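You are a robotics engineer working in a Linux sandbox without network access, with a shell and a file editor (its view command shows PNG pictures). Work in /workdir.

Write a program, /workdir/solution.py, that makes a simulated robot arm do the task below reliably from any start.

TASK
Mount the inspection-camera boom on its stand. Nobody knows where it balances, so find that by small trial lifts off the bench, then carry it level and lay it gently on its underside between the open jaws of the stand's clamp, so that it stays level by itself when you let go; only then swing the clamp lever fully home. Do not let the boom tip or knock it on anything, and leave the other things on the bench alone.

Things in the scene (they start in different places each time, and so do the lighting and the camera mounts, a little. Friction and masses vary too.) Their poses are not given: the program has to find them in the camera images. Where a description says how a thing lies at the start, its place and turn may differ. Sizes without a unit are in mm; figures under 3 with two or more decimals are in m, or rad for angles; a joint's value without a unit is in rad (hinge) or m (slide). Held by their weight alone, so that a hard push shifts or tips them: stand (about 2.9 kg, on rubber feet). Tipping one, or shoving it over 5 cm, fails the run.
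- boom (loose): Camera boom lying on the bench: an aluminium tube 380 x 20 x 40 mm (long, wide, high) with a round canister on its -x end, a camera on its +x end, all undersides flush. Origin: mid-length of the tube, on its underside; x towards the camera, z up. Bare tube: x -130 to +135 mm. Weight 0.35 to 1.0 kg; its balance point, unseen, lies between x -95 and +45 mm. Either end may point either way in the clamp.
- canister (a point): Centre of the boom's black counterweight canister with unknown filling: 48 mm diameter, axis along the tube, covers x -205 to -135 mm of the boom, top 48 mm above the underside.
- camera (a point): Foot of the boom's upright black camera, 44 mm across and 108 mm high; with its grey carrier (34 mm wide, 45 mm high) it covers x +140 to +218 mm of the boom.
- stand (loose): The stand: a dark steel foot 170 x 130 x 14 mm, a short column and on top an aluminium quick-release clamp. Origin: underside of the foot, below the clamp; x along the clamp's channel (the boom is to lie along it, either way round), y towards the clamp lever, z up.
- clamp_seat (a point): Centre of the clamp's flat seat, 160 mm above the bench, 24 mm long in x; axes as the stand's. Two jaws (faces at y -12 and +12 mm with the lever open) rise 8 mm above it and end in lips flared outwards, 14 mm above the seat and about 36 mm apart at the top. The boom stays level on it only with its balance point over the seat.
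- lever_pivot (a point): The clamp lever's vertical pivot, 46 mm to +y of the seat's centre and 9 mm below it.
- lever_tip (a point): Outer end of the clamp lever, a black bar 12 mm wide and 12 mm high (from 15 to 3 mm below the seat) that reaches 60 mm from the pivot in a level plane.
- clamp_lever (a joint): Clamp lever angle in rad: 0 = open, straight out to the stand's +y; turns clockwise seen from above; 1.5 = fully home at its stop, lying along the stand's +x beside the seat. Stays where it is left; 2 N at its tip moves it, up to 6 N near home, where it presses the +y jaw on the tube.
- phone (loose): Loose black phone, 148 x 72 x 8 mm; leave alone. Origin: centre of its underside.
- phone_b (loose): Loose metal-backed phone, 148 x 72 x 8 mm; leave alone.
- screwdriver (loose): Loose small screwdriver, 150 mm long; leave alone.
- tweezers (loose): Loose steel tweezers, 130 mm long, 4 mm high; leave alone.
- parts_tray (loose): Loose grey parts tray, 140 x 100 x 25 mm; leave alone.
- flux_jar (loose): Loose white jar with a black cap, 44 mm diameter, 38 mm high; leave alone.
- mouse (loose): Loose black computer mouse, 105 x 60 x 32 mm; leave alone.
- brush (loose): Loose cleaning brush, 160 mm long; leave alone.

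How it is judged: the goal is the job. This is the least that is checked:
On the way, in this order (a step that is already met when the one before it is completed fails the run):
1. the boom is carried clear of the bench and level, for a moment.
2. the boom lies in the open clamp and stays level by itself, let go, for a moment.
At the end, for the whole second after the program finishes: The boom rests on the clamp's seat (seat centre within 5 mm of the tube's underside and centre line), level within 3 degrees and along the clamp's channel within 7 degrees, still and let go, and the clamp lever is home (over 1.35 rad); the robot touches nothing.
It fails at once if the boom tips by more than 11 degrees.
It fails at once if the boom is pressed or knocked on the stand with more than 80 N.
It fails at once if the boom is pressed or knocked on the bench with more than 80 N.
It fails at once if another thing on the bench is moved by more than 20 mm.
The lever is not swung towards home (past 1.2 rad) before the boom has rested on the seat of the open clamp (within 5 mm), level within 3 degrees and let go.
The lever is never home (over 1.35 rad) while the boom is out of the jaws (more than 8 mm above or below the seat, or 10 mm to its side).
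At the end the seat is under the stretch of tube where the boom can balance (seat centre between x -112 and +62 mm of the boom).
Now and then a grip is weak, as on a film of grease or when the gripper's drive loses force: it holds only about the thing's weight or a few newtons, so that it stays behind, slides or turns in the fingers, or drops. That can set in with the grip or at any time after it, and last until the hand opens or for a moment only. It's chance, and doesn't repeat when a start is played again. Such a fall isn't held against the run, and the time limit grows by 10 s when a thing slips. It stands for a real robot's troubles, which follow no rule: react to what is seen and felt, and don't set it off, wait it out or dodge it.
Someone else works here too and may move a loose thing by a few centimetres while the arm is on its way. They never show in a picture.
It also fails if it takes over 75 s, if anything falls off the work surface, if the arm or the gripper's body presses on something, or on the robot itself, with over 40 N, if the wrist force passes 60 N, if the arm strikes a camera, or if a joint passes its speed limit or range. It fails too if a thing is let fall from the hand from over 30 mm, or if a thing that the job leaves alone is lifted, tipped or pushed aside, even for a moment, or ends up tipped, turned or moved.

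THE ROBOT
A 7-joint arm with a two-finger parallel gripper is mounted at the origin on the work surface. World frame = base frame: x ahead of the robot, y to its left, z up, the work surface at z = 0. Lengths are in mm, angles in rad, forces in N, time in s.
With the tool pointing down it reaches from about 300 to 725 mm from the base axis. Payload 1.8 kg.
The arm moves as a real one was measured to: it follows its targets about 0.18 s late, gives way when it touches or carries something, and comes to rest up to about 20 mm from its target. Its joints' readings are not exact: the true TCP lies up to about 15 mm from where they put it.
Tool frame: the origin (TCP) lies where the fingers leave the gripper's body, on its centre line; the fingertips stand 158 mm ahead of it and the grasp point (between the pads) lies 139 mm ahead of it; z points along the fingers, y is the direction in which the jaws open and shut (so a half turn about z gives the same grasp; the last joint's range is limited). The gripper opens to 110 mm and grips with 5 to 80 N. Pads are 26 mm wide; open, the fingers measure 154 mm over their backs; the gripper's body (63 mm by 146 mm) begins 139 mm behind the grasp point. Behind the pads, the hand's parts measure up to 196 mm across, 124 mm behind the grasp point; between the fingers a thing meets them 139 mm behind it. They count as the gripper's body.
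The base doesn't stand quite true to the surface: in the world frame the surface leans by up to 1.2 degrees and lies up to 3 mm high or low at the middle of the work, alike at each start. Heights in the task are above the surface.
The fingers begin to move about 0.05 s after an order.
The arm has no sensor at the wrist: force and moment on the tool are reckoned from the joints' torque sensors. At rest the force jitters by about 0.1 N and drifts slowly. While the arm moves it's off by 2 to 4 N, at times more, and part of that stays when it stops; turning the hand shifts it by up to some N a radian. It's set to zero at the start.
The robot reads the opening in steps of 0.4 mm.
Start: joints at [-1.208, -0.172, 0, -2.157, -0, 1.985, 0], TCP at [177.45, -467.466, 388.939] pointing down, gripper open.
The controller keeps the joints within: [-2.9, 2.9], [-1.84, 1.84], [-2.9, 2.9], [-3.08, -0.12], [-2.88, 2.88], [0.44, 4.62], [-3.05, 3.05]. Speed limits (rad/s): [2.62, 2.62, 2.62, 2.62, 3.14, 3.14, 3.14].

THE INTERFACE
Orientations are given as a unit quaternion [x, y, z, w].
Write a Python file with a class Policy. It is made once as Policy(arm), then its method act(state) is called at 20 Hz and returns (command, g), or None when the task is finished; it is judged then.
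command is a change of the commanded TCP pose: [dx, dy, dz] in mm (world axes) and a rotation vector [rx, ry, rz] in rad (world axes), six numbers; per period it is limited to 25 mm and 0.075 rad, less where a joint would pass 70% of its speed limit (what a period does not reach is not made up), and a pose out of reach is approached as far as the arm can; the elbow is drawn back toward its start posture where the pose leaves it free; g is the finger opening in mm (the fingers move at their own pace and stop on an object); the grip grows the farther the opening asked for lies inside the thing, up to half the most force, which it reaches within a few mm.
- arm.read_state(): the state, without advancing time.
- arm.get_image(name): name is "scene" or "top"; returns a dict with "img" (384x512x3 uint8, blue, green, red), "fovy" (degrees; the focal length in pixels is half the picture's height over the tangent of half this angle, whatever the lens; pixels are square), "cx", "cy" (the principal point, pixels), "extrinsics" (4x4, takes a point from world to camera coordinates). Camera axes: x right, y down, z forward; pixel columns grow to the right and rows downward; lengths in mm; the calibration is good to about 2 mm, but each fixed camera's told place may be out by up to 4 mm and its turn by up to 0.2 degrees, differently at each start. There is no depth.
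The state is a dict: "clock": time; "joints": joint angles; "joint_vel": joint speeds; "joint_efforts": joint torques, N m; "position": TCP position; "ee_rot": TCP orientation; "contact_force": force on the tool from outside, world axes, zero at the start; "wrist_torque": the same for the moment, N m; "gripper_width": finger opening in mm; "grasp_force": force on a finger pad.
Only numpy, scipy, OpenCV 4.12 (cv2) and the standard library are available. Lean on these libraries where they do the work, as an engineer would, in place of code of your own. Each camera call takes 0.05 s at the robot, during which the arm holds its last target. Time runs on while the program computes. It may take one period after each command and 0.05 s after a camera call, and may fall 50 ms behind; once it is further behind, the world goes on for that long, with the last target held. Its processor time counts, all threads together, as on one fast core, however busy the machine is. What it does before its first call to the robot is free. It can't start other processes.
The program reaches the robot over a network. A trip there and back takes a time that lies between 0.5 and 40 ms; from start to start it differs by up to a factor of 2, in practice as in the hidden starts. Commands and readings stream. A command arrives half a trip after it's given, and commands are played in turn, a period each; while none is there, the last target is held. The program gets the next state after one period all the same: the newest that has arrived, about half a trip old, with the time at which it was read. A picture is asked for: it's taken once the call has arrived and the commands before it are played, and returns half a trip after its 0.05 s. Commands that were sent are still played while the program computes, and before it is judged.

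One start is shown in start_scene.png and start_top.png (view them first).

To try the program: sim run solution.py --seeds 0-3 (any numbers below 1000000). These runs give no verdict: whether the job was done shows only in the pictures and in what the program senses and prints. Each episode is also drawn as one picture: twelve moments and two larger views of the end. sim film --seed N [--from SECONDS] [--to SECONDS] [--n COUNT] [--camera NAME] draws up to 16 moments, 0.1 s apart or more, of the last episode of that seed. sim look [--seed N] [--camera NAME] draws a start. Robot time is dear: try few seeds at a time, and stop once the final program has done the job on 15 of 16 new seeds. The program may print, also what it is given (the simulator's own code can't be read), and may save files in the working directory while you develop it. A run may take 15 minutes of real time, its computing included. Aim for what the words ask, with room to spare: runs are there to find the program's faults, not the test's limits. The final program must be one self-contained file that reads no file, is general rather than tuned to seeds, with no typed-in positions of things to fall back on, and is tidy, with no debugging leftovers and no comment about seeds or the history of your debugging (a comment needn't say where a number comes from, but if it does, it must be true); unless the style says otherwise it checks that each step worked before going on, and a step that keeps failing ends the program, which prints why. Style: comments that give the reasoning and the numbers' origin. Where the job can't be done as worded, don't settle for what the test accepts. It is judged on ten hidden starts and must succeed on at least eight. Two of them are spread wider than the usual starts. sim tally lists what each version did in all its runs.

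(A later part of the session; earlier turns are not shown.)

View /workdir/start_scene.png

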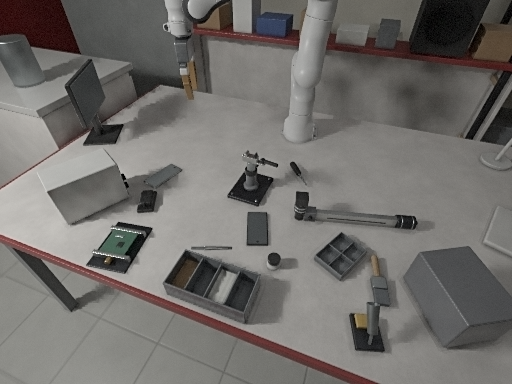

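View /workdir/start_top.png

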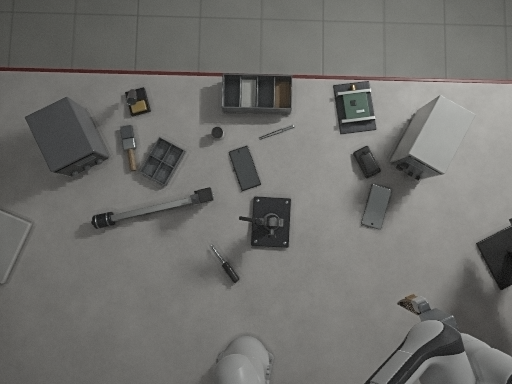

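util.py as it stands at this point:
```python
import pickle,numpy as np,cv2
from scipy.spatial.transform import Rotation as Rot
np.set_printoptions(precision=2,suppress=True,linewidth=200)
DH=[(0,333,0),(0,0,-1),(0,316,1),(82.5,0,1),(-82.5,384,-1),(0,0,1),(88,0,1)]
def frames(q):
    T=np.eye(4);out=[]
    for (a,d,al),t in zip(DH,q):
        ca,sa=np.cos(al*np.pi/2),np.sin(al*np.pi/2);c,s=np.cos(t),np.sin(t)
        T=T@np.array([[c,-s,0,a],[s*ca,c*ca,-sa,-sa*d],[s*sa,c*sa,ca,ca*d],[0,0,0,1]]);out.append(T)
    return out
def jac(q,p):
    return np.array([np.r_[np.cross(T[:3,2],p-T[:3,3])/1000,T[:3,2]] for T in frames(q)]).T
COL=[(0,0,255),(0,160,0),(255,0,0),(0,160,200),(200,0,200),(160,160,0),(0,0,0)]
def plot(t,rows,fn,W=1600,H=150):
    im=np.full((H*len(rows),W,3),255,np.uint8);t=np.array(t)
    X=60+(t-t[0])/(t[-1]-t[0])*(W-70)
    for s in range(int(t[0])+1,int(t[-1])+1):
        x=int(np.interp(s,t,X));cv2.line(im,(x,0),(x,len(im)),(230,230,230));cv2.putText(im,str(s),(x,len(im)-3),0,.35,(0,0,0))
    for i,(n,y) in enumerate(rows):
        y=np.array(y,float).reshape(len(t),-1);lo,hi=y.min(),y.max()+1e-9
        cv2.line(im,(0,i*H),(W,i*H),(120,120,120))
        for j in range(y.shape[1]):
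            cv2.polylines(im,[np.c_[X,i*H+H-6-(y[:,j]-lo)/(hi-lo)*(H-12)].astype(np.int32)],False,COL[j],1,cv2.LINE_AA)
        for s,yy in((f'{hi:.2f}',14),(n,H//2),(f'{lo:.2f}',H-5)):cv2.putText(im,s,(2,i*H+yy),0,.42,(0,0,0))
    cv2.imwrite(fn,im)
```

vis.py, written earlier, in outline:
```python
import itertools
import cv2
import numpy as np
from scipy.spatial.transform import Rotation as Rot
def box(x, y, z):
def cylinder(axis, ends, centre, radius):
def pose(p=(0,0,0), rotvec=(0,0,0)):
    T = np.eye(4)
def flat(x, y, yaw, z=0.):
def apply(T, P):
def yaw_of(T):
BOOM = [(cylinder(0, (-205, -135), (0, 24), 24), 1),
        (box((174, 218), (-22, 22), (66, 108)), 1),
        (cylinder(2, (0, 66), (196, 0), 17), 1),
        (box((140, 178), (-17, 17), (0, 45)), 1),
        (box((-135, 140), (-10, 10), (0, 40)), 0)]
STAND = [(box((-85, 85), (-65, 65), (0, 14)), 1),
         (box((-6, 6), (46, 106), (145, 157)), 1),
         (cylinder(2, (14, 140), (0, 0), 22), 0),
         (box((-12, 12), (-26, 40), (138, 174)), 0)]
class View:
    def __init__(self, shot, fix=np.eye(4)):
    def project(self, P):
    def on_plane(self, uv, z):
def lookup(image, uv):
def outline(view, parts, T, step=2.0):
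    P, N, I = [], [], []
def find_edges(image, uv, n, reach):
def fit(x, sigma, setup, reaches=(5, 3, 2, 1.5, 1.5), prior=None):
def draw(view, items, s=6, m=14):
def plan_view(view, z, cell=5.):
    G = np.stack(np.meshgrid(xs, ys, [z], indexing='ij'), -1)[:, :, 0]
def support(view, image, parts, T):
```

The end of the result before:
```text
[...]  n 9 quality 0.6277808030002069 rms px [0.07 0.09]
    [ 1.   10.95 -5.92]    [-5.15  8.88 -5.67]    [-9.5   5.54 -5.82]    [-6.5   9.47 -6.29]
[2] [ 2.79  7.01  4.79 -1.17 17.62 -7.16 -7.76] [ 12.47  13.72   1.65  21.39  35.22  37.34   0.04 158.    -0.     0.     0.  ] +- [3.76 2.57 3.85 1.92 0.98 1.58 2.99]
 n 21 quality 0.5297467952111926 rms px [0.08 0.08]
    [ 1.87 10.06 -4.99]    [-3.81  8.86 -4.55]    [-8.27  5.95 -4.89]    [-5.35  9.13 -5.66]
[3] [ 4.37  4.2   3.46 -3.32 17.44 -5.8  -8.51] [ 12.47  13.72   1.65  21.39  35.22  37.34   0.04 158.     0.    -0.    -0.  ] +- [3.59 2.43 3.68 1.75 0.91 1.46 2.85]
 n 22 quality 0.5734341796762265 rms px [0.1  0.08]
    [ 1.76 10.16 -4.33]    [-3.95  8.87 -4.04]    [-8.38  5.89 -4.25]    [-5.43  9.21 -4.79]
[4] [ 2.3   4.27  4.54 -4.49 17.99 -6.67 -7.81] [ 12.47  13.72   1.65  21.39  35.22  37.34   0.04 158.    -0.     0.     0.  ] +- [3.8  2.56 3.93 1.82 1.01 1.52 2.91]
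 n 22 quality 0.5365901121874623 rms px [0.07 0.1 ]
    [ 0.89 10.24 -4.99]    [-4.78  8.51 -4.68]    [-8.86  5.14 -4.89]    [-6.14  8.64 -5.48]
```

```bash
cd /workdir; cat > a4.py <<'E'
from util import *
np.set_printoptions(precision=3)
rows=[]
for k in (0,1,2,3,4):
    log,pics=pickle.load(open('data/e%02d.pkl'%k,'rb'))
    F=np.array([l['contact_force'] for l in log]);M=np.array([l['wrist_torque'] for l in log]);R=Rot.from_quat([l['ee_rot'] for l in log])
    f,m=R.inv().apply(F),R.inv().apply(M);df,dm=np.diff(f,2,axis=0),np.diff(m,2,axis=0)
    A=np.cross(np.eye(3)[None],df[:,None]).transpose(0,2,1).reshape(-1,3);r=np.linalg.lstsq(A,dm.ravel(),rcond=None)[0]
    res=m-np.cross(r,f);print(k,r,np.linalg.norm(r))
    g=R.inv().apply([0,0,-1]);v=np.array([l['joint_vel'] for l in log]);still=np.abs(v[:,[1,3,5,6]]).max(1)<.02
    X=np.c_[g[:,:2],np.ones(len(g)),f];c=np.linalg.lstsq(X[still],res[still],rcond=None)[0];print(c.T,res[still].std(0),(res-X@c)[still].std(0))
    if k>=2:rows+=[('res',res),('f',f)]
    if k==1:
        P=np.array([l['position'] for l in log]);C=np.array([l['cp'] for l in log]);V=np.gradient(C,axis=0)
        from scipy.signal import lfilter
        for d in range(5):
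            for a in(.3,.4,.5,.6,.8,1):
                y=lfilter([0]*d+[a],[1,a-1],C-C[0],axis=0)+C[0];print('%.1f'%np.diff(P-y,axis=0).std().__mul__(10),end=' ')
            print()
plot([l['clock'] for l in log],rows+[('g',g[:,:2])],'p.png')
E
python3 a4.py
```

View /workdir/p.png

```text
0 [ 0.01  -0.05   0.169] 0.17631264788680254
[[ 0.392 -1.588  0.012 -0.002  0.003 -0.001]
 [ 2.514 -0.604 -0.009  0.002 -0.001 -0.003]
 [ 0.249  0.523 -0.008 -0.     0.004  0.001]] [0.021 0.036 0.015] [0.013 0.014 0.012]
1 [0.078 0.021 0.028] 0.0854104872193152
[[ 0.125 -1.691  0.005 -0.001 -0.005 -0.002]
 [ 2.8   -1.186 -0.01  -0.002  0.001  0.002]
 [ 0.044 -0.281 -0.01  -0.001  0.     0.001]] [0.026 0.04  0.012] [0.017 0.015 0.011]
6.1 7.7 8.9 9.7 10.8 11.4 
4.4 5.5 6.5 7.3 8.4 9.0 
3.8 3.8 4.5 5.1 6.0 6.6 
4.9 3.7 3.4 3.5 4.0 4.5 
6.9 5.2 4.3 3.8 3.4 3.4 
2 [-0.008  0.076 -0.039] 0.08527697549147978
[[-0.041 -2.346  0.032 -0.003  0.004  0.006]
 [ 2.351 -0.054 -0.017 -0.001  0.005 -0.   ]
 [ 0.005  0.027  0.002 -0.004  0.002 -0.005]] [0.737 0.542 0.016] [0.024 0.018 0.011]
3 [0.039 0.007 0.065] 0.07566995503150112
[[-0.082 -2.307  0.022  0.006 -0.009  0.015]
 [ 2.315 -0.026 -0.01   0.007 -0.005  0.001]
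 [-0.007  0.02  -0.005 -0.002  0.003  0.002]] [0.728 0.555 0.016] [0.016 0.014 0.013]
4 [-0.048  0.031  0.152] 0.16248886978702937
[[-0.012 -2.342  0.033  0.    -0.     0.005]
 [ 2.35  -0.041 -0.016 -0.001  0.001  0.003]
 [ 0.008  0.04   0.     0.    -0.001  0.001]] [0.737 0.551 0.018] [0.019 0.015 0.012]
```

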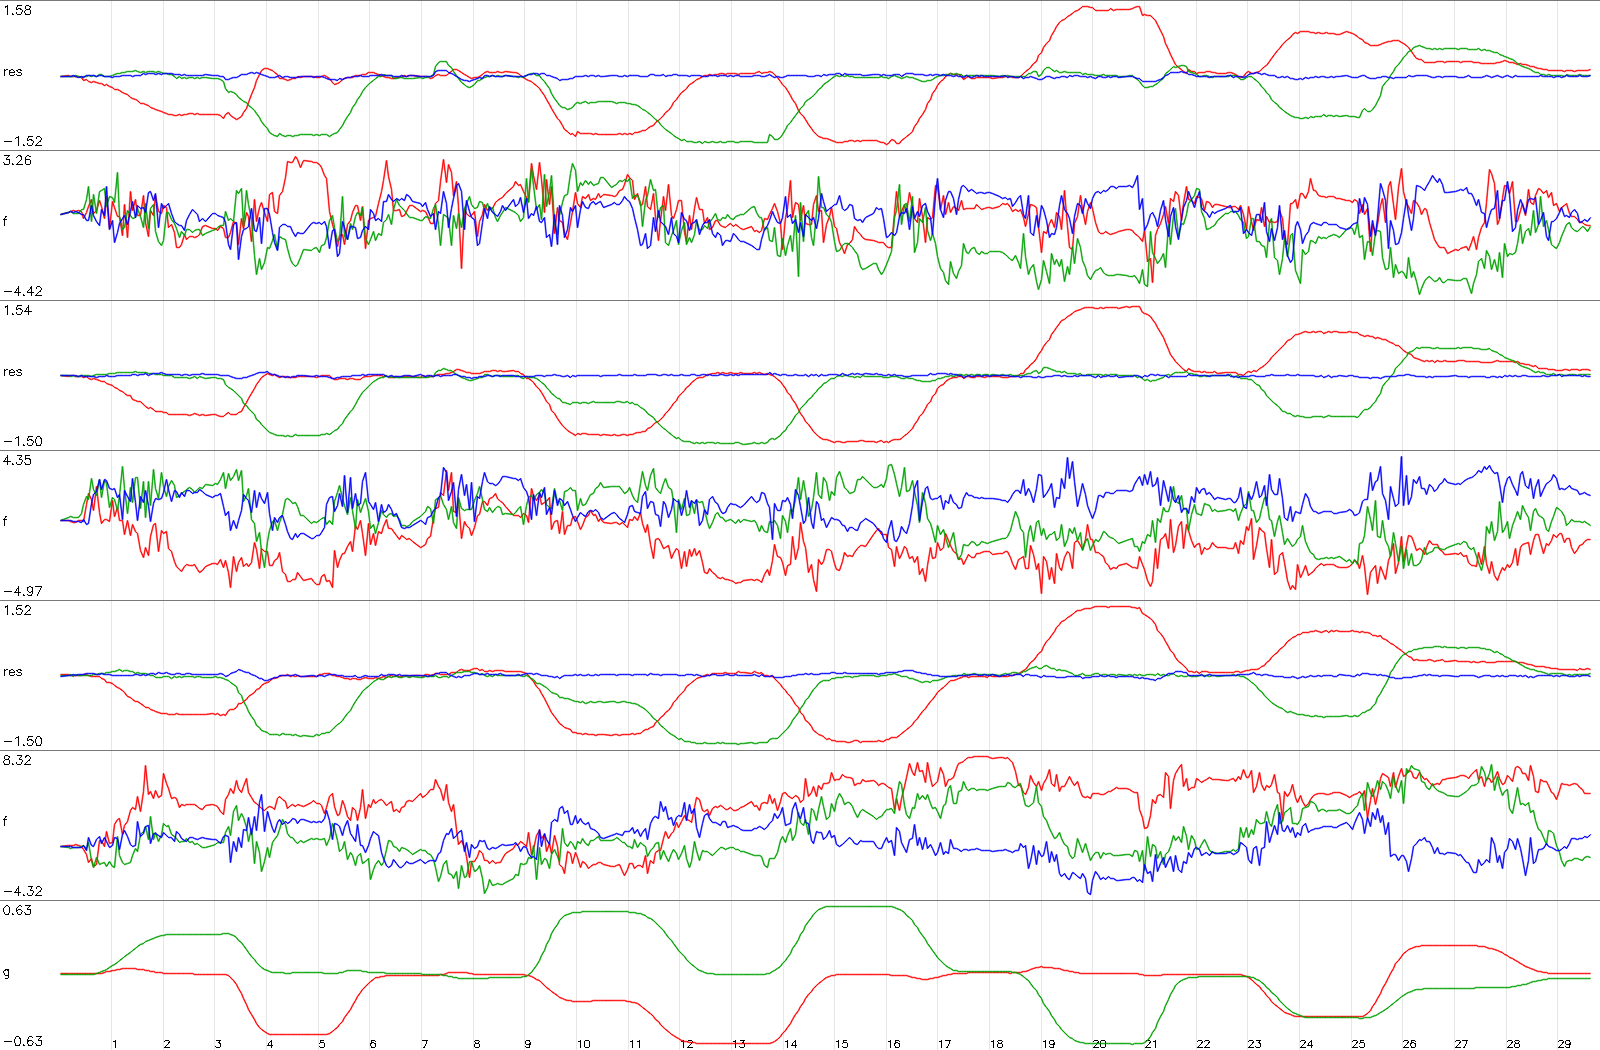

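```bash
cd /workdir; cat > a5.py <<'E'
from util import *
from scipy.optimize import least_squares
np.set_printoptions(precision=4)
dq=np.array([2.06,4.99,5.26,-4.11,18.03,-5.75,-10.11])/1000
D=[]
for k in range(5):
    log,pics=pickle.load(open('data/e%02d.pkl'%k,'rb'))
    v=np.array([l['joint_vel'] for l in log]);still=np.abs(v[:,[1,3,5,6]]).max(1)<.02;log=[l for l,s in zip(log,still) if s]
    R=Rot.from_matrix([frames(l['joints']+dq)[-1][:3,:3] for l in log]);R0=Rot.from_quat([l['ee_rot'] for l in log])
    D.append((R,R0,np.array([l['contact_force'] for l in log]),np.array([l['wrist_torque'] for l in log])))
for use in (0,1):
  def res(x):
    o=[]
    for k,(R,R0,F,M) in enumerate(D):
        g=R.inv().apply([x[0],x[1],-1]);Q=(R,R0)[use].inv();o.append(Q.apply(M)-np.cross(x[5+3*k:8+3*k],Q.apply(F))-np.cross(x[2:5],g-g[0]))
    return np.concatenate(o).ravel()
  s=least_squares(res,np.r_[0,0,0,0,2.3,np.zeros(15)]);print(s.x,s.fun.std())
# force error statistics in small moves
for k in (0,1):
    log,pics=pickle.load(open('data/e%02d.pkl'%k,'rb'));print(np.array([l['contact_force'][2] for l in log[410:490]]).round(1))
E
python3 a5.py; cat > a6.py <<'E'
from util import *
from vis import *
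g,X=pickle.load(open('bundle.pkl','rb'))
for k,x in X.items():
    B=flat(*x[:3]);S=flat(*x[3:6]);T=np.linalg.inv(B)@S
    print(k,'seat in boom',apply(T,(0,0,0))[:2],'tip',apply(T@flat(0,46,-x[6]),(0,60,0))[:2],'r stand %.0f'%np.hypot(*x[3:5]),'r grip',[int(np.hypot(*apply(B,(s,0,0))[:2])) for s in(-95,45)])
# box heights
d=pickle.load(open('data/g00.pkl','rb'));V=[View(d[n][0]) for n in('top','scene')]
def tri(a,b):
    P=[v.E[:3]*1 for v in V];n=[(np.array(u,float)-v.c)/v.f for u,v in zip((a,b),V)];h=cv2.triangulatePoints(P[0],P[1],n[0],n[1]);return (h[:3]/h[3]).T
cv2.imwrite('z1.png',np.vstack([cv2.resize(v.img[60:370],None,fx=3,fy=3,interpolation=cv2.INTER_CUBIC)[:n] for v,n in zip(V,(500,930))]))
E
python3 a6.py
```

View /workdir/z1.png

```text
[-0.0105  0.0068  0.0431  0.0314  2.3347  0.0132 -0.0462  0.1705  0.0798  0.0244  0.0256 -0.0065  0.0767 -0.0425  0.0401  0.0076  0.0643 -0.0474  0.0342  0.1523] 0.01262983491591478
[-0.0104  0.0063  0.0264  0.0116  2.3298  0.0133 -0.0497  0.1697  0.0795  0.0234  0.0271 -0.0053  0.0794 -0.0409  0.0398  0.0074  0.065  -0.0491  0.0315  0.1522] 0.013372422039946584
[-0.  -1.8 -1.8 -2.6 -2.3 -2.7 -2.6 -2.4 -2.3 -2.2 -2.  -2.  -2.  -1.9 -2.  -2.  -2.  -2.  -2.  -1.9 -2.  -2.  -2.  -2.  -2.1 -2.1 -2.2 -2.1 -2.2 -0.9 -0.6 -0.3 -0.2 -1.8 -0.9 -1.3 -1.4 -1.3 -1.4
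 -1.3 -1.2 -1.3 -1.5 -1.3 -1.3 -1.3 -1.3 -1.2 -1.1 -1.5 -1.6 -2.8 -1.4 -0.7 -0.4 -0.6 -0.1  0.   0.2  0.1  0.   0.1  0.1  0.1  0.1  0.1  0.1  0.1  0.1  0.1 -0.2 -0.9 -1.2 -1.6 -1.6 -1.  -0.7 -1.
 -0.9 -0.9]
[-0.1  0.6  0.5  0.9  1.   0.8  0.8  0.9  0.9  0.9  1.   1.1  1.   0.9  0.8  0.9  0.9  0.9  0.9  1.   1.   0.9  1.   1.   1.   0.7  0.7  0.6  0.9  0.5  1.2  1.1  1.3  1.3  1.   0.9  0.7  0.9  0.8
  0.7  0.8  0.9  0.8  0.8  0.8  0.8  0.8  0.8  1.   0.5  0.3  0.3 -1.5 -0.8  0.4  0.1  0.8  0.7  0.7  0.6  0.7  0.6  0.6  0.7  0.6  0.6  0.7  0.7  0.7  0.7  0.2  0.2 -0.5  0.1  0.7  1.7  1.   1.1
  0.5  0.5]
0 seat in boom [479.96 -46.22] tip [585.5  -45.14] r stand 571 r grip [499, 443]
1 seat in boom [ 256.03 -159.21] tip [ 163.44 -107.61] r stand 434 r grip [478, 483]
2 seat in boom [247.27 222.31] tip [324.76 294.25] r stand 616 r grip [408, 511]
3 seat in boom [-327.83 -163.  ] tip [-224.15 -141.  ] r stand 556 r grip [445, 525]
4 seat in boom [338.94 222.57] tip [264.08 147.75] r stand 595 r grip [630, 523]
6 seat in boom [-294.45   68.53] tip [-189.31   59.82] r stand 496 r grip [484, 481]
7 seat in boom [458.16 148.36] tip [560.42 120.78] r stand 455 r grip [663, 600]
9 seat in boom [-549.16 -241.16] tip [-449.92 -204.1 ] r stand 675 r grip [483, 571]
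10 seat in boom [-497.44   99.47] tip [-392.95   83.85] r stand 609 r grip [478, 476]
11 seat in boom [354.3  192.34] tip [433.26 262.73] r stand 622 r grip [374, 450]
12 seat in boom [ 374.55 -156.96] tip [ 280.85 -108.12] r stand 434 r grip [650, 593]
13 seat in boom [ 182.03 -168.41] tip [135.99 -73.49] r stand 477 r grip [451, 506]
14 seat in boom [477.85 104.03] tip [583.64  97.88] r stand 578 r grip [589, 555]
15 seat in boom [ 304.03 -109.06] tip [ 405.46 -138.03] r stand 640 r grip [555, 514]
16 seat in boom [-409.   -259.19] tip [-340.33 -178.62] r stand 594 r grip [511, 625]
17 seat in boom [-489.02  -74.93] tip [-594.73  -67.09] r stand 490 r grip [520, 575]
18 seat in boom [-434.65  283.61] tip [-347.63  223.17] r stand 540 r grip [574, 561]
19 seat in boom [-383.84  312.44] tip [-285.69  273.63] r stand 486 r grip [664, 669]
```

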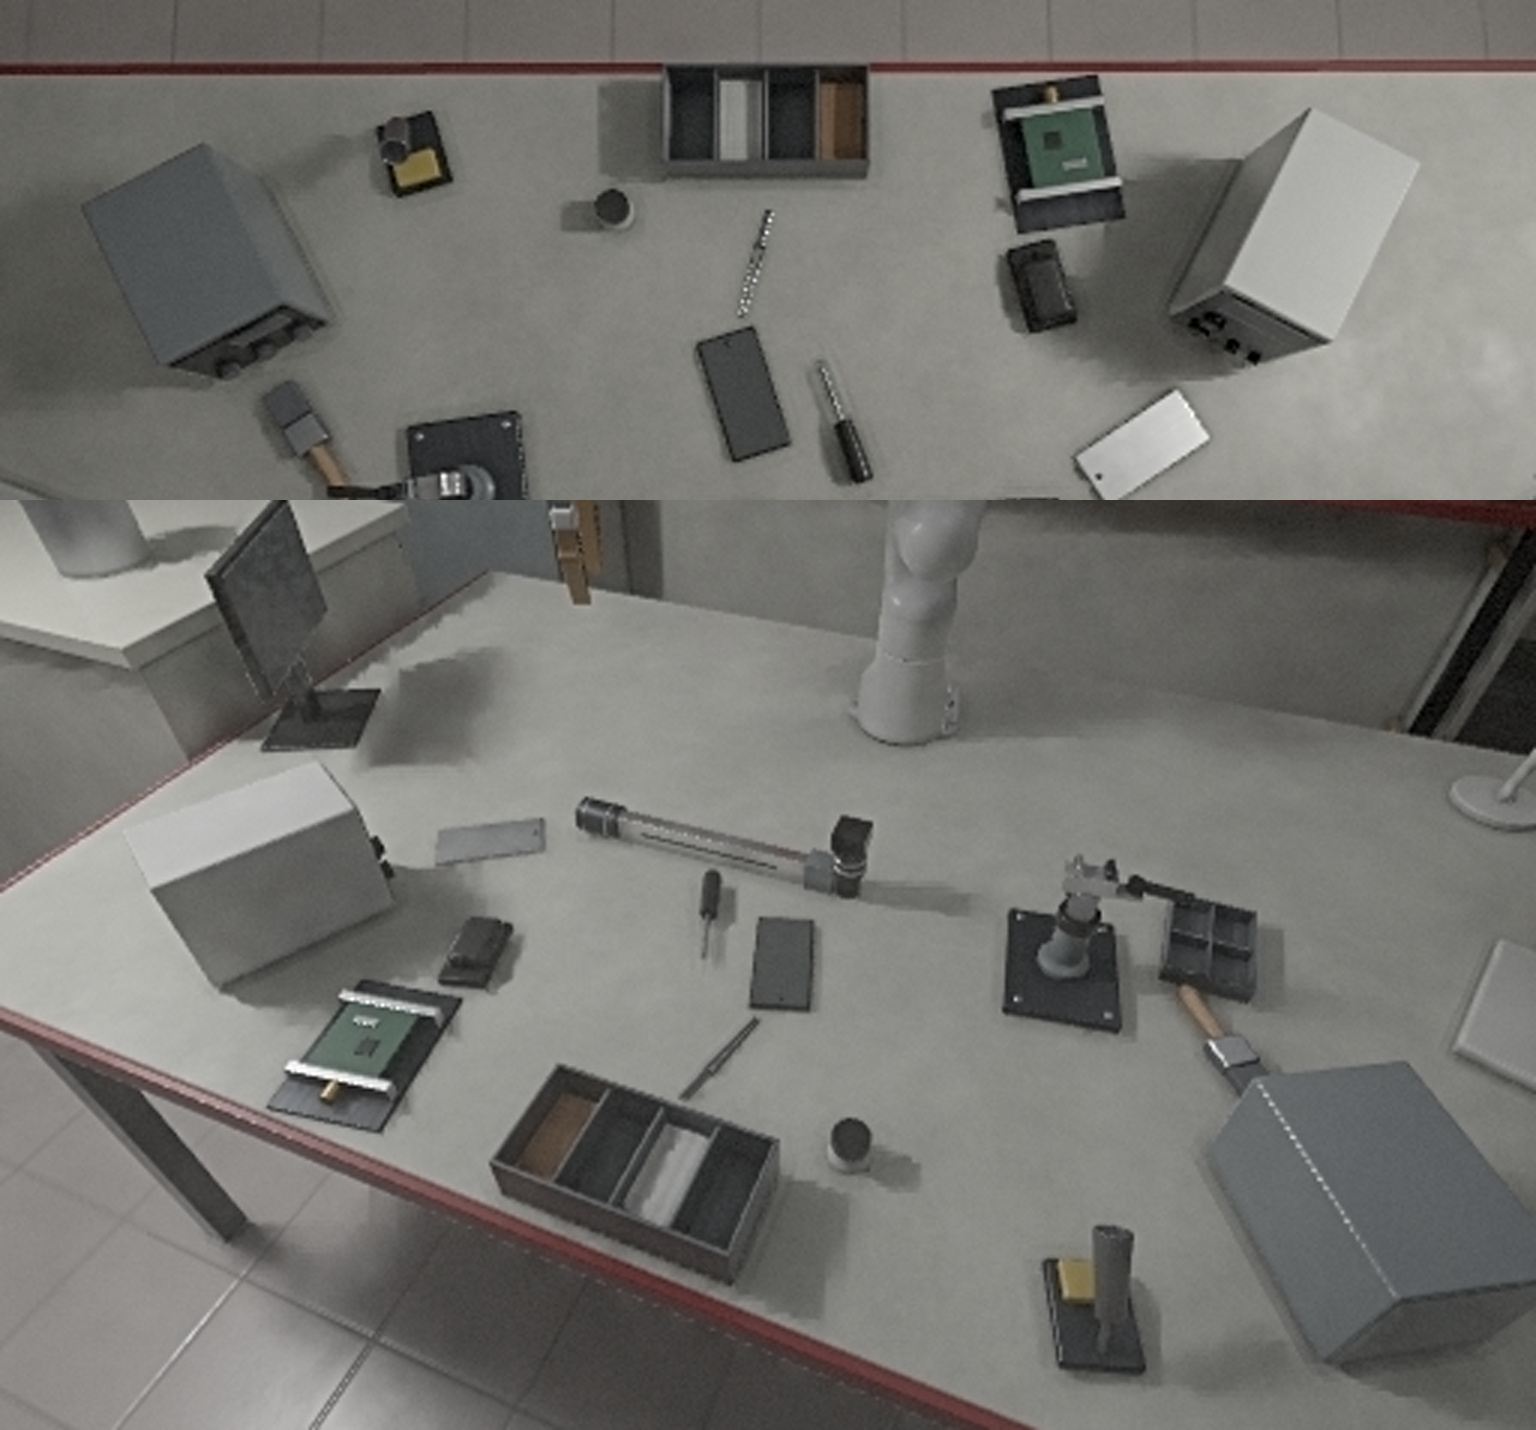

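```bash
cd /workdir; cat >> a6.py <<'E'
print()
for a,b in(((1224,288),(350,808)),((1310,110),(155,890)),((203,145),(1397,1298)),((283,303),(1258,1080)),((395,130),(1113,1232))):
    print(tri((a[0]/3,a[1]/3+60),(b[0]/3,(b[1]-500)/3+60)))
E
python3 a6.py | tail -5
```

```text
[[ 673.18 -498.32  153.68]]
[[ 860.66 -595.86  151.46]]
[[839.15 578.26 150.57]]
[[667.77 488.76 143.69]]
[[858.17 380.34 136.11]]
```

```bash
cd /workdir; cat > part1.py <<'E'
"""Mount the camera boom on its stand.

The boom is weighed by small trial lifts to find its balance point, gripped there, laid in
the clamp with that point over the seat, let go, and the lever is then pushed home.

Units are mm, rad, N and s; moments are in N mm.  Poses are in the bench's frame, which is
the robot's base frame with the bench's lean taken out.
"""
import itertools
from collections import deque, namedtuple

import cv2
import numpy as np
from scipy import ndimage, optimize
from scipy.linalg import block_diag
from scipy.spatial.transform import Rotation

cv2.setNumThreads(1)


# ---------------------------------------------------------------- geometry

def pose(position=(0, 0, 0), rotvec=(0, 0, 0)):
    T = np.eye(4)
    T[:3, :3] = cv2.Rodrigues(np.array(rotvec, float))[0]
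    T[:3, 3] = position
    return T


def flat(x, y, yaw, z=0.0):
    return pose((x, y, z), (0, 0, yaw))


def apply(T, points):
    return np.asarray(points, float) @ T[:3, :3].T + T[:3, 3]


def wrap(angle):
    return (angle + np.pi) % (2 * np.pi) - np.pi


def to_vector(T, near_yaw=0.0):
    """A nearly level pose as (x, y, z, tilt about x, tilt about y, yaw)."""
    yaw = np.arctan2(T[1, 0] - T[0, 1], T[0, 0] + T[1, 1])
    tilt = Rotation.from_matrix((T @ flat(0, 0, -yaw))[:3, :3]).as_rotvec()
    return np.r_[T[:3, 3], tilt[:2], near_yaw + wrap(yaw - near_yaw)]


def to_pose(v):
    return pose(v[:3], (v[3], v[4], 0)) @ flat(0, 0, v[5])


def box(x, y, z):
    return np.array(list(itertools.product(x, y, z)), float)


def cylinder(axis, ends, centre, radius):
    a = np.linspace(0, 2 * np.pi, 16, endpoint=False)
    ring = np.c_[np.cos(a), np.sin(a)] * radius + centre
    return np.vstack([np.insert(ring, axis, end, axis=1) for end in ends])


inv = np.linalg.inv


# ---------------------------------------------------------------- the robot

# The bench in the base frame, alike at each start: lean and height from a fit of the boom
# and the stand in both cameras over many starts (the height held to the stated 3 mm).
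BENCH = pose((500, 0, -3), (0.020, 0, 0)) @ pose((-500, 0, 0))

# Modified Denavit-Hartenberg table (a, d, quarter turns); it reproduces the reported TCP.
LINKS = [(0, 333, 0), (0, 0, -1), (0, 316, 1), (82.5, 0, 1), (-82.5, 384, -1), (0, 0, 1), (88, 0, 1)]
TCP = pose((0, 0, 190.5))
# Errors of the joints' readings, fitted to pictures of the fingers in some twenty poses.
# They came out the same at each start tried; Scene estimates what is left over.
JOINT_OFFSETS = np.array([2.1, 5.0, 5.3, -4.1, 18.0, -5.8, -10.1]) / 1000
# The "hand" frame: between the fingertips, z up, y the way the jaws move.
HAND = pose((0, 0, 158), (np.pi, 0, 0))


def link_frames(joints):
    T, frames = inv(BENCH), []
    for (a, d, twist), q in zip(LINKS, joints + JOINT_OFFSETS):
        T = T @ pose((a, 0, 0), (twist * np.pi / 2, 0, 0)) @ flat(0, 0, q, d)
        frames.append(T)
    return frames


# ---------------------------------------------------------------- what things look like

# A convex piece of a thing.  `look` tells how its outline shows: "dark" against what is
# behind it, "orange", or None for bare metal, which may be any shade and only hides things.
# Sizes are the task's, or were fitted to pictures where the visible shape differs from them.
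Part = namedtuple("Part", "name corners look")

BOOM = [Part("canister", cylinder(0, (-194.5, -135), (0, 24), 24), "dark"),
        Part("camera", box((175, 218), (-21.7, 21.7), (79, 108)), "dark"),
        Part("camera", cylinder(2, (0, 66), (196.5, 0), 16.7), "dark"),
        Part("camera", box((140.5, 178), (-17, 17), (0, 45)), "dark"),
        Part("tube", box((-135, 140), (-10, 10), (0, 40)), None)]
STAND = [Part("foot", box((-85.8, 85.8), (-65.5, 65.5), (2.5, 11.3)), "dark"),
         Part("collar", cylinder(2, (86, 100), (0, 0), 22), "dark"),
         Part("column", cylinder(2, (14, 140), (0, 0), 17), None),
         Part("clamp", box((-12, 12), (-26, 30), (138, 174)), None)]
LEVER = [Part("lever", box((-6.2, 6.2), (0, 59.2), (147.4, 155.8)), "dark")]
SEAT_HEIGHT = 160.0
PIVOT_Y = 46.0
FINGER_PROFILE = [(12.5, 0, 0), (12.5, 1.7, 0), (13.1, 21.4, 40), (13.7, 35.2, 76),
                  (13.7, 37.3, 108), (13.7, 0, 108)]    # half width, thickness, height


def finger_parts(width):
    return [Part("finger", np.array([(sx * x, sy * (width / 2 + y), z)
                                     for x, y, z in FINGER_PROFILE for sx in (-1, 1)]), "orange")
            for sy in (-1, 1)]


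def lever_pose(stand, angle):
    """The lever's frame: y along the bar, x the way it swings."""
    return stand @ flat(0, PIVOT_Y, -angle)


# ---------------------------------------------------------------- fitting outlines to pictures

EDGE_BIAS = 0.3     # px; light bleeds this far into a dark shape (from the same fits)


def lookup(image, uv):
    uv = uv.astype(np.float32)
    return cv2.remap(image, uv[..., 0], uv[..., 1], cv2.INTER_LINEAR, borderMode=cv2.BORDER_REPLICATE)


class View:
    """One picture, and where the arm blocks it."""

    def __init__(self, shot, links, sees_fingers):
        blue, green, red = cv2.split(shot["img"].astype(np.float32))
        self.focal = blue.shape[0] / 2 / np.tan(np.radians(shot["fovy"]) / 2)
        self.centre = np.array([shot["cx"], shot["cy"]])
        self.told = shot["extrinsics"] @ BENCH
        self.camera = self.told
        self.sees_fingers = sees_fingers
        # In the logarithm an edge is as strong in shadow as in light.  Colour is blurrier
        # than brightness, so the fingers are found by both together.
        self.light = np.log((blue + green + red) / 3 + 40)
        self.orange = (red - blue) / 25
        self.channels = {"dark": self.light, "orange": self.light - self.orange}
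        self.blocked = np.zeros(blue.shape, np.float32)
        tcp = links[6] @ TCP
        chain = [links[1][:3, 3], links[2][:3, 3], links[3][:3, 3], links[4][:3, 3],
                 apply(links[6], (0, 0, -70)), apply(tcp, (0, 0, -60))]
        limbs = [(a, b, 70) for a, b in zip(chain, chain[1:])]
        limbs.append((apply(links[4], (0, 75, 0)), apply(links[4], (0, 60, -200)), 55))
        limbs.append((apply(tcp, (0, -55, -10)), apply(tcp, (0, 55, -10)), 50))
        for a, b, radius in limbs:
            ends = np.array([a, b])
            thickness = 2 * radius * self.focal / apply(self.camera, ends)[:, 2].min()
            cv2.line(self.blocked, *self.project(ends).astype(int).tolist(), 1, int(thickness))

    def project(self, points, camera=None):
        p = apply(self.camera if camera is None else camera, points)
        return p[..., :2] / p[..., 2:] * self.focal + self.centre

    def on_plane(self, uv, z):
        eye = inv(self.camera)
        rays = np.c_[(uv - self.centre) / self.focal, np.ones(len(uv))] @ eye[:3, :3].T
        return eye[:3, 3] + rays * (z - eye[2, 3]) / rays[:, 2:]

    def outline(self, things, step=2.0):
        """Visible outline of things = [(parts, pose)], a sample every `step` pixels, as a
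        list of (index of the thing, part, points in its frame, outward normals in the picture)."""
        hulls = []
        for index, (parts, T) in enumerate(things):
            for part in parts:
                uv = self.project(apply(T, part.corners))
                order = cv2.convexHull(uv.astype(np.float32), returnPoints=False)[:, 0]
                sides = uv[np.roll(order, -1)] - uv[order]
                lengths = np.linalg.norm(sides, axis=1)
                normals = np.c_[sides[:, 1], -sides[:, 0]] / lengths[:, None]
                hulls.append((index, part, order, lengths, normals, (uv[order] * normals).sum(1)))
        samples = []
        for index, part, order, lengths, normals, _ in hulls:
            if part.look is None or (part.look == "orange" and not self.sees_fingers):
                continue
            arc = np.r_[0, np.cumsum(lengths)]
            at = np.arange(step / 2, arc[-1], step)
            ring = part.corners[np.r_[order, order[0]]]
            points = np.array([np.interp(at, arc, column) for column in ring.T]).T
            normal = normals[np.searchsorted(arc, at) - 1]
            outside = self.project(apply(things[index][1], points)) + normal
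            if part.look == "orange":
                keep = points[:, 2] < 100       # higher up, the fingers are in their holders
            else:
                keep = lookup(self.blocked, outside[None])[0] < 0.5
            for _, other, _, _, faces, offsets in hulls:
                if other is not part and other.name != "foot":      # the foot hides nothing
                    keep &= (outside @ faces.T - offsets).max(1) > 0.5
            if keep.any():
                samples.append((index, part, points[keep], normal[keep]))
        return samples

    def find_edges(self, look, uv, normal, reach):
        """Offset (px) along each normal to the best edge within reach, and its weight (0..1)."""
        uv = uv - EDGE_BIAS * normal
        s = np.arange(-reach - 1.25, reach + 1.3, 0.5)
        profile = lookup(self.channels[look], uv[:, None] + s[:, None] * normal[:, None])
        rise, s = profile[:, 3:] - profile[:, :-3], (s[3:] + s[:-3]) / 2
        inner = rise[:, 1:-1]
        peak = (inner >= rise[:, :-2]) & (inner > rise[:, 2:])
        k = np.argmax(peak * inner * np.exp(-0.5 * (s[1:-1] / reach) ** 2), axis=1)
        i = np.arange(len(uv))
        a, b, c = rise[i, k], rise[i, k + 1], rise[i, k + 2]
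        offset = s[k + 1] + 0.25 * np.clip((a - c) / np.minimum(a - 2 * b + c, -1e-6), -1, 1)
        weight = peak[i, k] * np.clip((b - 0.08) / 0.3, 0, 1)
        if look == "orange":
            weight *= lookup(self.orange, (uv + (offset[:, None] - 1.5) * normal)[None])[0] > 0.6
        return offset, weight

    def contrast(self, uv, normal):
        """How much lighter it is outside an outline than inside: a coarse score for searching."""
        step = lookup(self.light, uv + 2.5 * normal) - lookup(self.light, uv - 2.5 * normal)
        return np.clip(step, -0.2, 0.5) * (1 - lookup(self.blocked, uv))


def fit_outlines(views, place, mean, cov, reaches=(5, 3, 2, 1.5, 1.5)):
    """Robust Gauss-Newton fit of place(x) -> (cameras, things) with a Gaussian prior on x.

    Returns x, its covariance, and for each part's name the share of its outline that was
    found, in the view that shows it best."""
    x, prior = np.array(mean, float), inv(cov)
    steps = 1e-3 * np.sqrt(np.diag(cov))
    for n, reach in enumerate(reaches):
        cameras, things = place(x)
        for view, camera in zip(views, cameras):
            view.camera = camera
        if n in (0, 2):     # outlines and their slopes change little from round to round
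            samples = [(k, *s) for k, view in enumerate(views) for s in view.outline(things)]
            if not samples:
                return x, cov, {}
            nudged = [place(x + d) for d in np.diag(steps)] + [(cameras, things)]
            J = []
            for k, index, _, points, normal in samples:
                T = np.array([c[k] @ t[index][1] for c, t in nudged])
                p = points @ T[:, :3, :3].transpose(0, 2, 1) + T[:, None, :3, 3]
                along = (p[..., :2] / p[..., 2:] * normal).sum(2) * views[k].focal
                J.append((along[:-1] - along[-1]).T / steps)
            J = np.vstack(J)
        offset, strength = np.hstack([
            views[k].find_edges(part.look, views[k].project(apply(things[index][1], points)), normal, reach)
            for k, index, part, points, normal in samples])
        change = np.zeros(len(x))
        for _ in range(4):
            weight = strength / (1 + ((offset - J @ change) / (0.5 * reach)) ** 2) ** 2
            H = J.T @ (J * weight[:, None]) + prior
            change = np.linalg.solve(H, J.T @ (weight * offset) - prior @ (x - mean))
        x += change
    labels = np.concatenate([[f"{part.name} {k}"] * len(points) for k, _, part, points, _ in samples])
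    found = {}
    for label in set(labels):
        name, w = label.split()[0], weight[labels == label]
        found[name] = max(found.get(name, 0), w.sum() / max(len(w), 12))    # a scrap proves little
    return x, inv(H), found


def boom_score(found):
    return np.sqrt(found.get("canister", 0) * found.get("camera", 0))


def stand_score(found):
    return 0.6 * found.get("foot", 0) + 0.2 * found.get("collar", 0) + 0.2 * found.get("lever", 0)


def boom_guesses(views):
    """Pairs of dark blobs as far apart as the canister and the camera's head (362 mm)."""
    guesses = []
    for view in views:
        dark = cv2.GaussianBlur(view.light, (0, 0), 12) - cv2.GaussianBlur(view.light, (0, 0), 3.5)
        v, u = np.nonzero((dark == ndimage.maximum_filter(dark, 9)) & (dark > 0.1) & (view.blocked == 0))
        tail = view.on_plane(np.c_[u, v], 26)[:, None, :2]
        span = view.on_plane(np.c_[u, v], 88)[None, :, :2] - tail
        middle = tail + span * 165 / 362
        good = (abs(np.linalg.norm(span, axis=2) - 362) < 22) & in_reach(middle)
        guesses += list(np.c_[middle[good], np.arctan2(span[good, 1], span[good, 0])])
    return guesses


def stand_guesses(top):
    """Dark rectangles of the foot's size in a plan of the bench (5 mm cells), either way round."""
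    grid = np.stack(np.meshgrid(np.arange(100, 900, 5.0), np.arange(-750, 750, 5.0), [12], indexing="ij"), -1)[:, :, 0]
    plan = lookup(top.light, top.project(grid))
    plan = np.clip(plan - np.median(plan), -0.6, 0)
    x, y = np.mgrid[-120:121:5, -120:121:5]
    yaws, scores = np.radians(np.arange(-90, 90, 7.5)), []
    for yaw in yaws:
        c, s = np.cos(yaw), np.sin(yaw)
        gap = np.maximum(abs(c * x + s * y) - 85, abs(c * y - s * x) - 65)
        inner, outer = (gap < -2) & (gap > -22), (gap > 2) & (gap < 16)
        scores.append(cv2.filter2D(plan, -1, (outer / outer.sum() - inner / inner.sum()).astype(np.float32)))
    best, turn = np.max(scores, 0) * in_reach(grid[..., :2]), np.argmax(scores, 0)
    peaks = np.argwhere((best == ndimage.maximum_filter(best, 11)) & (best > 0))
    peaks = sorted(peaks.tolist(), key=lambda p: -best[p[0], p[1]])[:3]
    return [(*grid[i, j, :2], yaws[turn[i, j]] + flip) for i, j in peaks for flip in (0, np.pi)]


def in_reach(xy):
    radius = np.linalg.norm(xy, axis=-1)
    return (radius > 250) & (radius < 790) & (xy[..., 0] > 100)


def guesses_near(views, build, last):
    """The best places within 70 mm and 0.3 rad of where a thing was last seen."""
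    x, y, *_, yaw = to_vector(last)
    shifts = np.mgrid[-70:71:5, -70:71:5, 0:1].reshape(3, -1).T
    yaws, scores = yaw + np.linspace(-0.3, 0.3, 13), []
    for yaw in yaws:
        things, score = build(flat(x, y, yaw)), np.zeros(len(shifts))
        for view in views:
            for index, _, points, normal in view.outline(things, 4):
                uv = view.project(apply(things[index][1], points) + shifts[:, None])
                score += view.contrast(uv, normal).sum(1)
        scores.append(score)
    scores = np.array(scores).reshape(len(yaws), 29, 29)
    peaks = np.argwhere(scores == ndimage.maximum_filter(scores, 5)).tolist()
    peaks.sort(key=lambda p: -scores[tuple(p)])
    return [(x - 70 + 5 * i, y - 70 + 5 * j, yaws[k]) for k, i, j in peaks[:3]]


def best_guess(views, build, score, guesses):
    """Refine the most promising guesses (x, y, yaw); return the best pose and its score."""
    def coarse(guess):
        things = build(flat(*guess))
        return sum(view.contrast(view.project(apply(things[i][1], points))[None], normal).sum()
                   for view in views for i, _, points, normal in view.outline(things, 4))

    def place(x):       # the two cameras may disagree by a few mm
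        return [cameras[0], pose((x[3], x[4], 0)) @ cameras[1]], build(flat(*x[:3]), x[5])

    cameras, best = [view.camera for view in views], (None, 0.0)
    if len(guesses) > 6:
        guesses = sorted(guesses, key=coarse, reverse=True)[:5]
    for guess in guesses:
        x, _, found = fit_outlines(views, place, np.r_[guess, 0, 0, 0],
                                   np.diag(np.square([20, 20, 0.1, 4, 4, 0.15])), (5, 4, 3, 2, 1.5, 1.5))
        for view, camera in zip(views, cameras):
            view.camera = camera
        if score(found) > best[1]:
            best = flat(*x[:3]), score(found)
    return best


class Scene:
    """Where boom, stand and lever are, estimated along with the errors of cameras and arm.

    The fingers are fitted in the same pictures as the things, which ties the cameras to the
    arm.  The errors carry over from look to look with their covariance, so that one camera
    is enough where the arm blocks the other."""

    SEEN = 0.4      # least score of a thing that is where it is thought to be

    def __init__(self):
        self.boom = self.stand = None
        self.lever = 0.0
        self.found = {}
        # Shift and turn of each camera (stated: up to 4 mm and 0.2 degrees), shift of the hand.
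        self.errors = np.zeros(15)
        self.cov = np.diag(np.square(([2.5] * 3 + [0.002] * 3) * 2 + [2.0] * 3))

    @property
    def hand_shift(self):
        return self.errors[12:]

    @property
    def boom_seen(self):
        return boom_score(self.found) > self.SEEN

    @property
    def stand_seen(self):
        return stand_score(self.found) > self.SEEN

    @staticmethod
    def cameras(views, errors):
        return [pose(e[:3], e[3:]) @ view.told for view, e in zip(views, (errors[:6], errors[6:12]))]

    @staticmethod
    def boom_things(T, _=0.0):
        return [(BOOM, T)]

    def stand_things(self, T, swing=0.0):
        return [(STAND, T), (LEVER, lever_pose(T, self.lever + swing))]

    def search(self, views, boom=False, stand=False, anywhere=False):
        """Look for lost things on the bench, near their last place or anywhere."""
        for view, camera in zip(views, self.cameras(views, self.errors)):
            view.camera = camera
        if boom:
            guesses = boom_guesses(views) if anywhere else guesses_near(views, self.boom_things, self.boom)
            T, score = best_guess(views, self.boom_things, boom_score, guesses)
            if score > max(self.SEEN, 0 if anywhere else boom_score(self.found)):
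                self.boom = T
        if stand:
            guesses = stand_guesses(views[0]) if anywhere else guesses_near(views, self.stand_things, self.stand)
            T, score = best_guess(views, self.stand_things, stand_score, guesses)
            if score > max(self.SEEN, 0 if anywhere else stand_score(self.found)):
                self.stand = T

    def fit(self, views, hand, width, boom_sigma, in_hand):
        """Refine everything at once.  `boom_sigma` is how far the boom may be from self.boom:
        along and about its own axes, at the fingers if it is `in_hand`."""
        fingers = finger_parts(width)
        pivot = pose(apply(inv(self.boom), apply(hand, (0, 0, 10))) if in_hand else (0, 0, 0))
        before, after = self.boom @ pivot, inv(pivot)

        def place(x):
            boom = before @ pose(x[15:18], x[18:21]) @ after
            if in_hand:
                boom = pose(x[12:15] - self.hand_shift) @ boom
            return self.cameras(views, x), [(BOOM, boom), (fingers, pose(x[12:15]) @ hand),
                                            *self.stand_things(self.stand @ flat(*x[21:24]), x[24])]

        # Errors that repeat from picture to picture must not add up to false certainty.
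        slack = np.diag(np.square(([0.3] * 3 + [0.0002] * 3) * 2 + [0.6] * 3))
        cov = block_diag(self.cov + slack, np.diag(np.square(np.r_[boom_sigma, 6, 6, 0.04, 0.12])))
        x, cov, self.found = fit_outlines(views, place, np.r_[self.errors, np.zeros(10)], cov)
        things = place(x)[1]
        if self.boom_seen:
            self.boom = things[0][1]
        if self.stand_seen:
            self.stand, self.lever = things[2][1], self.lever + x[24]
        if self.boom_seen and self.stand_seen:
            self.errors, self.cov = x[:15], cov[:15, :15]

E
cat > dv.py <<'E'
from util import *
import numpy as np
def draw(view, things, s=3, m=10, img=None):
    S=view.outline(things,2.)
    uv=np.vstack([view.project(p@things[i][1][:3,:3].T+things[i][1][:3,3]) for i,_,p,_ in S])
    lo=np.maximum(uv.min(0).astype(int)-m,0);hi=uv.max(0).astype(int)+m
    img=img*(1-.25*view.blocked[...,None]*np.array([1,1,0]))
    im=cv2.resize(np.clip(img[lo[1]:hi[1],lo[0]:hi[0]]*1.3,0,255).astype(np.uint8),None,fx=s,fy=s,interpolation=cv2.INTER_CUBIC)
    for p in uv: cv2.circle(im,tuple(((p-lo+.5)*s).astype(int)),1,(0,255,0),-1)
    return im
def tile(ims,w,h,n):
    o=[]
    for im in ims+[np.zeros((1,1,3),np.uint8)]*(-len(ims)%n):
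        c=np.zeros((h,w,3),np.uint8);im=im[:h,:w];c[:im.shape[0],:im.shape[1]]=im;o.append(c)
    return np.vstack([np.hstack(o[i:i+n]) for i in range(0,len(o),n)])
E
cat > t8.py <<'E'
from dv import *
from part1 import *
import time
ims=[]
for k in range(20):
    d=pickle.load(open('data/g%02d.pkl'%k,'rb'));L=link_frames(d['st']['joints']);t=time.time()
    V=[View(d[n][0],L,n=='scene') for n in('top','scene')];s=Scene();s.search(V,True,True,True);t1=time.time()
    s.fit(V,L[6]@TCP@HAND,110,(6,6,.01,1e-4,1e-4,.04),False)
    print(k,to_vector(s.boom)[[0,1,5]],to_vector(s.stand)[[0,1,5]],'%.2f'%s.lever,s.hand_shift,{a:round(float(b),2) for a,b in sorted(s.found.items())},'%.2f %.2f'%(t1-t,time.time()-t1))
    if k in(1,2,5,8,10,14): ims.append(draw(V[1],s.stand_things(s.stand),7,img=d['scene'][0]['img']))
cv2.imwrite('z1.png',tile(ims,540,560,3))
E
python3 t8.py
```

View /workdir/z1.png

```text
0 [ 432.57 -156.24    1.59] [470.29 322.2    0.13] 0.17 [-0.37  0.82 -0.28] {'camera': 0.7, 'canister': 0.82, 'collar': 0.19, 'finger': 0.61, 'foot': 0.91, 'lever': 0.68} 0.30 0.02
1 [445.53 167.34  -1.12] [ 413.86 -131.41   -0.06] 0.00 [-0.86  2.01 -0.8 ] {'camera': 0.59, 'canister': 0.8, 'collar': 0.35, 'finger': 0.57, 'foot': 0.8, 'lever': 0.52} 0.32 0.02
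2 [ 469.18 -115.59    0.53] [582.63 201.84  -0.27] 0.13 [-0.02  0.59 -0.75] {'camera': 0.63, 'canister': 0.77, 'collar': 0.35, 'finger': 0.65, 'foot': 0.85, 'lever': 0.77} 0.31 0.02
3 [483.52 112.86   1.14] [ 496.87 -249.17   -0.2 ] 0.03 [ 0.03 -0.15  0.1 ] {'camera': 0.66, 'canister': 0.85, 'collar': 0.27, 'finger': 0.63, 'foot': 0.86, 'lever': 0.69} 0.29 0.02
4 [539.73 136.04  -2.17] [ 531.41 -267.46    0.25] 0.10 [-0.64  0.48  0.58] {'camera': 0.7, 'canister': 0.73, 'collar': 0.32, 'finger': 0.72, 'foot': 0.86, 'lever': 0.72} 0.29 0.02
5 [537.13 209.15  -1.92] [ 564.28 -293.33   -0.28] 0.19 [-0.15  0.04  0.23] {'camera': 0.78, 'canister': 0.83, 'collar': 0.17, 'finger': 0.57, 'foot': 0.88, 'lever': 0.63} 0.30 0.02
6 [469.39  86.11   1.73] [ 447.87 -212.27    0.18] 0.18 [ 0.14 -0.4   0.16] {'camera': 0.68, 'canister': 0.86, 'collar': 0.26, 'finger': 0.63, 'foot': 0.92, 'lever': 0.75} 0.32 0.02
7 [ 548.04 -286.71    1.53] [420.47 174.95  -0.26] 0.07 [-0.48  0.37  0.42] {'camera': 0.72, 'canister': 0.78, 'collar': 0.41, 'finger': 0.63, 'foot': 0.92, 'lever': 0.77} 0.34 0.02
8 [ 487.78 -194.36    0.58] [586.63 144.73  -0.08] 0.09 [-0.54  0.47  0.42] {'camera': 0.71, 'canister': 0.82, 'collar': 0.26, 'finger': 0.71, 'foot': 0.92, 'lever': 0.77} 0.34 0.02
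9 [457.37 286.38   1.42] [ 610.91 -287.5     0.24] 0.07 [-0.13  0.55 -0.46] {'camera': 0.58, 'canister': 0.78, 'collar': 0.37, 'finger': 0.5, 'foot': 0.87, 'lever': 0.62} 0.30 0.02
10 [439.28 171.65   1.92] [ 513.78 -325.39    0.29] 0.14 [-0.37  0.87 -0.41] {'camera': 0.67, 'canister': 0.76, 'collar': 0.28, 'finger': 0.7, 'foot': 0.82, 'lever': 0.73} 0.28 0.02
11 [ 398.34 -167.64    0.6 ] [593.49 188.36  -0.22] 0.12 [-0.16 -0.19  0.61] {'camera': 0.64, 'canister': 0.81, 'collar': 0.5, 'finger': 0.76, 'foot': 0.87, 'lever': 0.76} 0.34 0.02
12 [524.36 308.92  -1.42] [427.93 -83.72  -0.24] 0.15 [-0.43  1.   -0.35] {'camera': 0.68, 'canister': 0.8, 'collar': 0.38, 'finger': 0.53, 'foot': 0.81, 'lever': 0.66} 0.29 0.02
13 [470.18 121.26  -0.86] [ 461.52 -125.75   -0.3 ] 0.18 [-0.09  0.5  -0.46] {'camera': 0.58, 'canister': 0.83, 'collar': 0.3, 'finger': 0.54, 'foot': 0.87, 'lever': 0.7} 0.28 0.02
14 [ 515.49 -217.22   -1.84] [521.2  246.17  -0.27] 0.04 [-0.59  0.9  -0.02] {'camera': 0.68, 'canister': 0.82, 'collar': 0.27, 'finger': 0.55, 'foot': 0.88, 'lever': 0.73} 0.31 0.02
15 [516.78 -97.     1.64] [602.57 213.29  -0.09] 0.19 [-0.65  1.25 -0.28] {'camera': 0.77, 'canister': 0.76, 'collar': 0.32, 'finger': 0.49, 'foot': 0.88, 'lever': 0.78} 0.32 0.02
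16 [553.07 194.27   0.94] [ 522.5  -284.47    0.29] 0.09 [-0.34  0.49 -0.03] {'camera': 0.61, 'canister': 0.87, 'collar': 0.41, 'finger': 0.57, 'foot': 0.7, 'lever': 0.44} 0.27 0.02
17 [ 527.26 -169.1    -1.43] [386.41 299.66   0.07] 0.00 [-0.85  1.18  0.15] {'camera': 0.67, 'canister': 0.7, 'collar': 0.32, 'finger': 0.53, 'foot': 0.93, 'lever': 0.81} 0.32 0.02
18 [514.11 225.27   2.04] [ 459.33 -285.74   -0.1 ] 0.06 [-0.74  1.35 -0.27] {'camera': 0.66, 'canister': 0.8, 'collar': 0.28, 'finger': 0.64, 'foot': 0.89, 'lever': 0.79} 0.31 0.02
19 [620.56 236.21   1.87] [ 436.48 -218.08    0.03] 0.17 [-0.67  1.02 -0.01] {'camera': 0.44, 'canister': 0.75, 'collar': 0.31, 'finger': 0.58, 'foot': 0.89, 'lever': 0.71} 0.27 0.02
```

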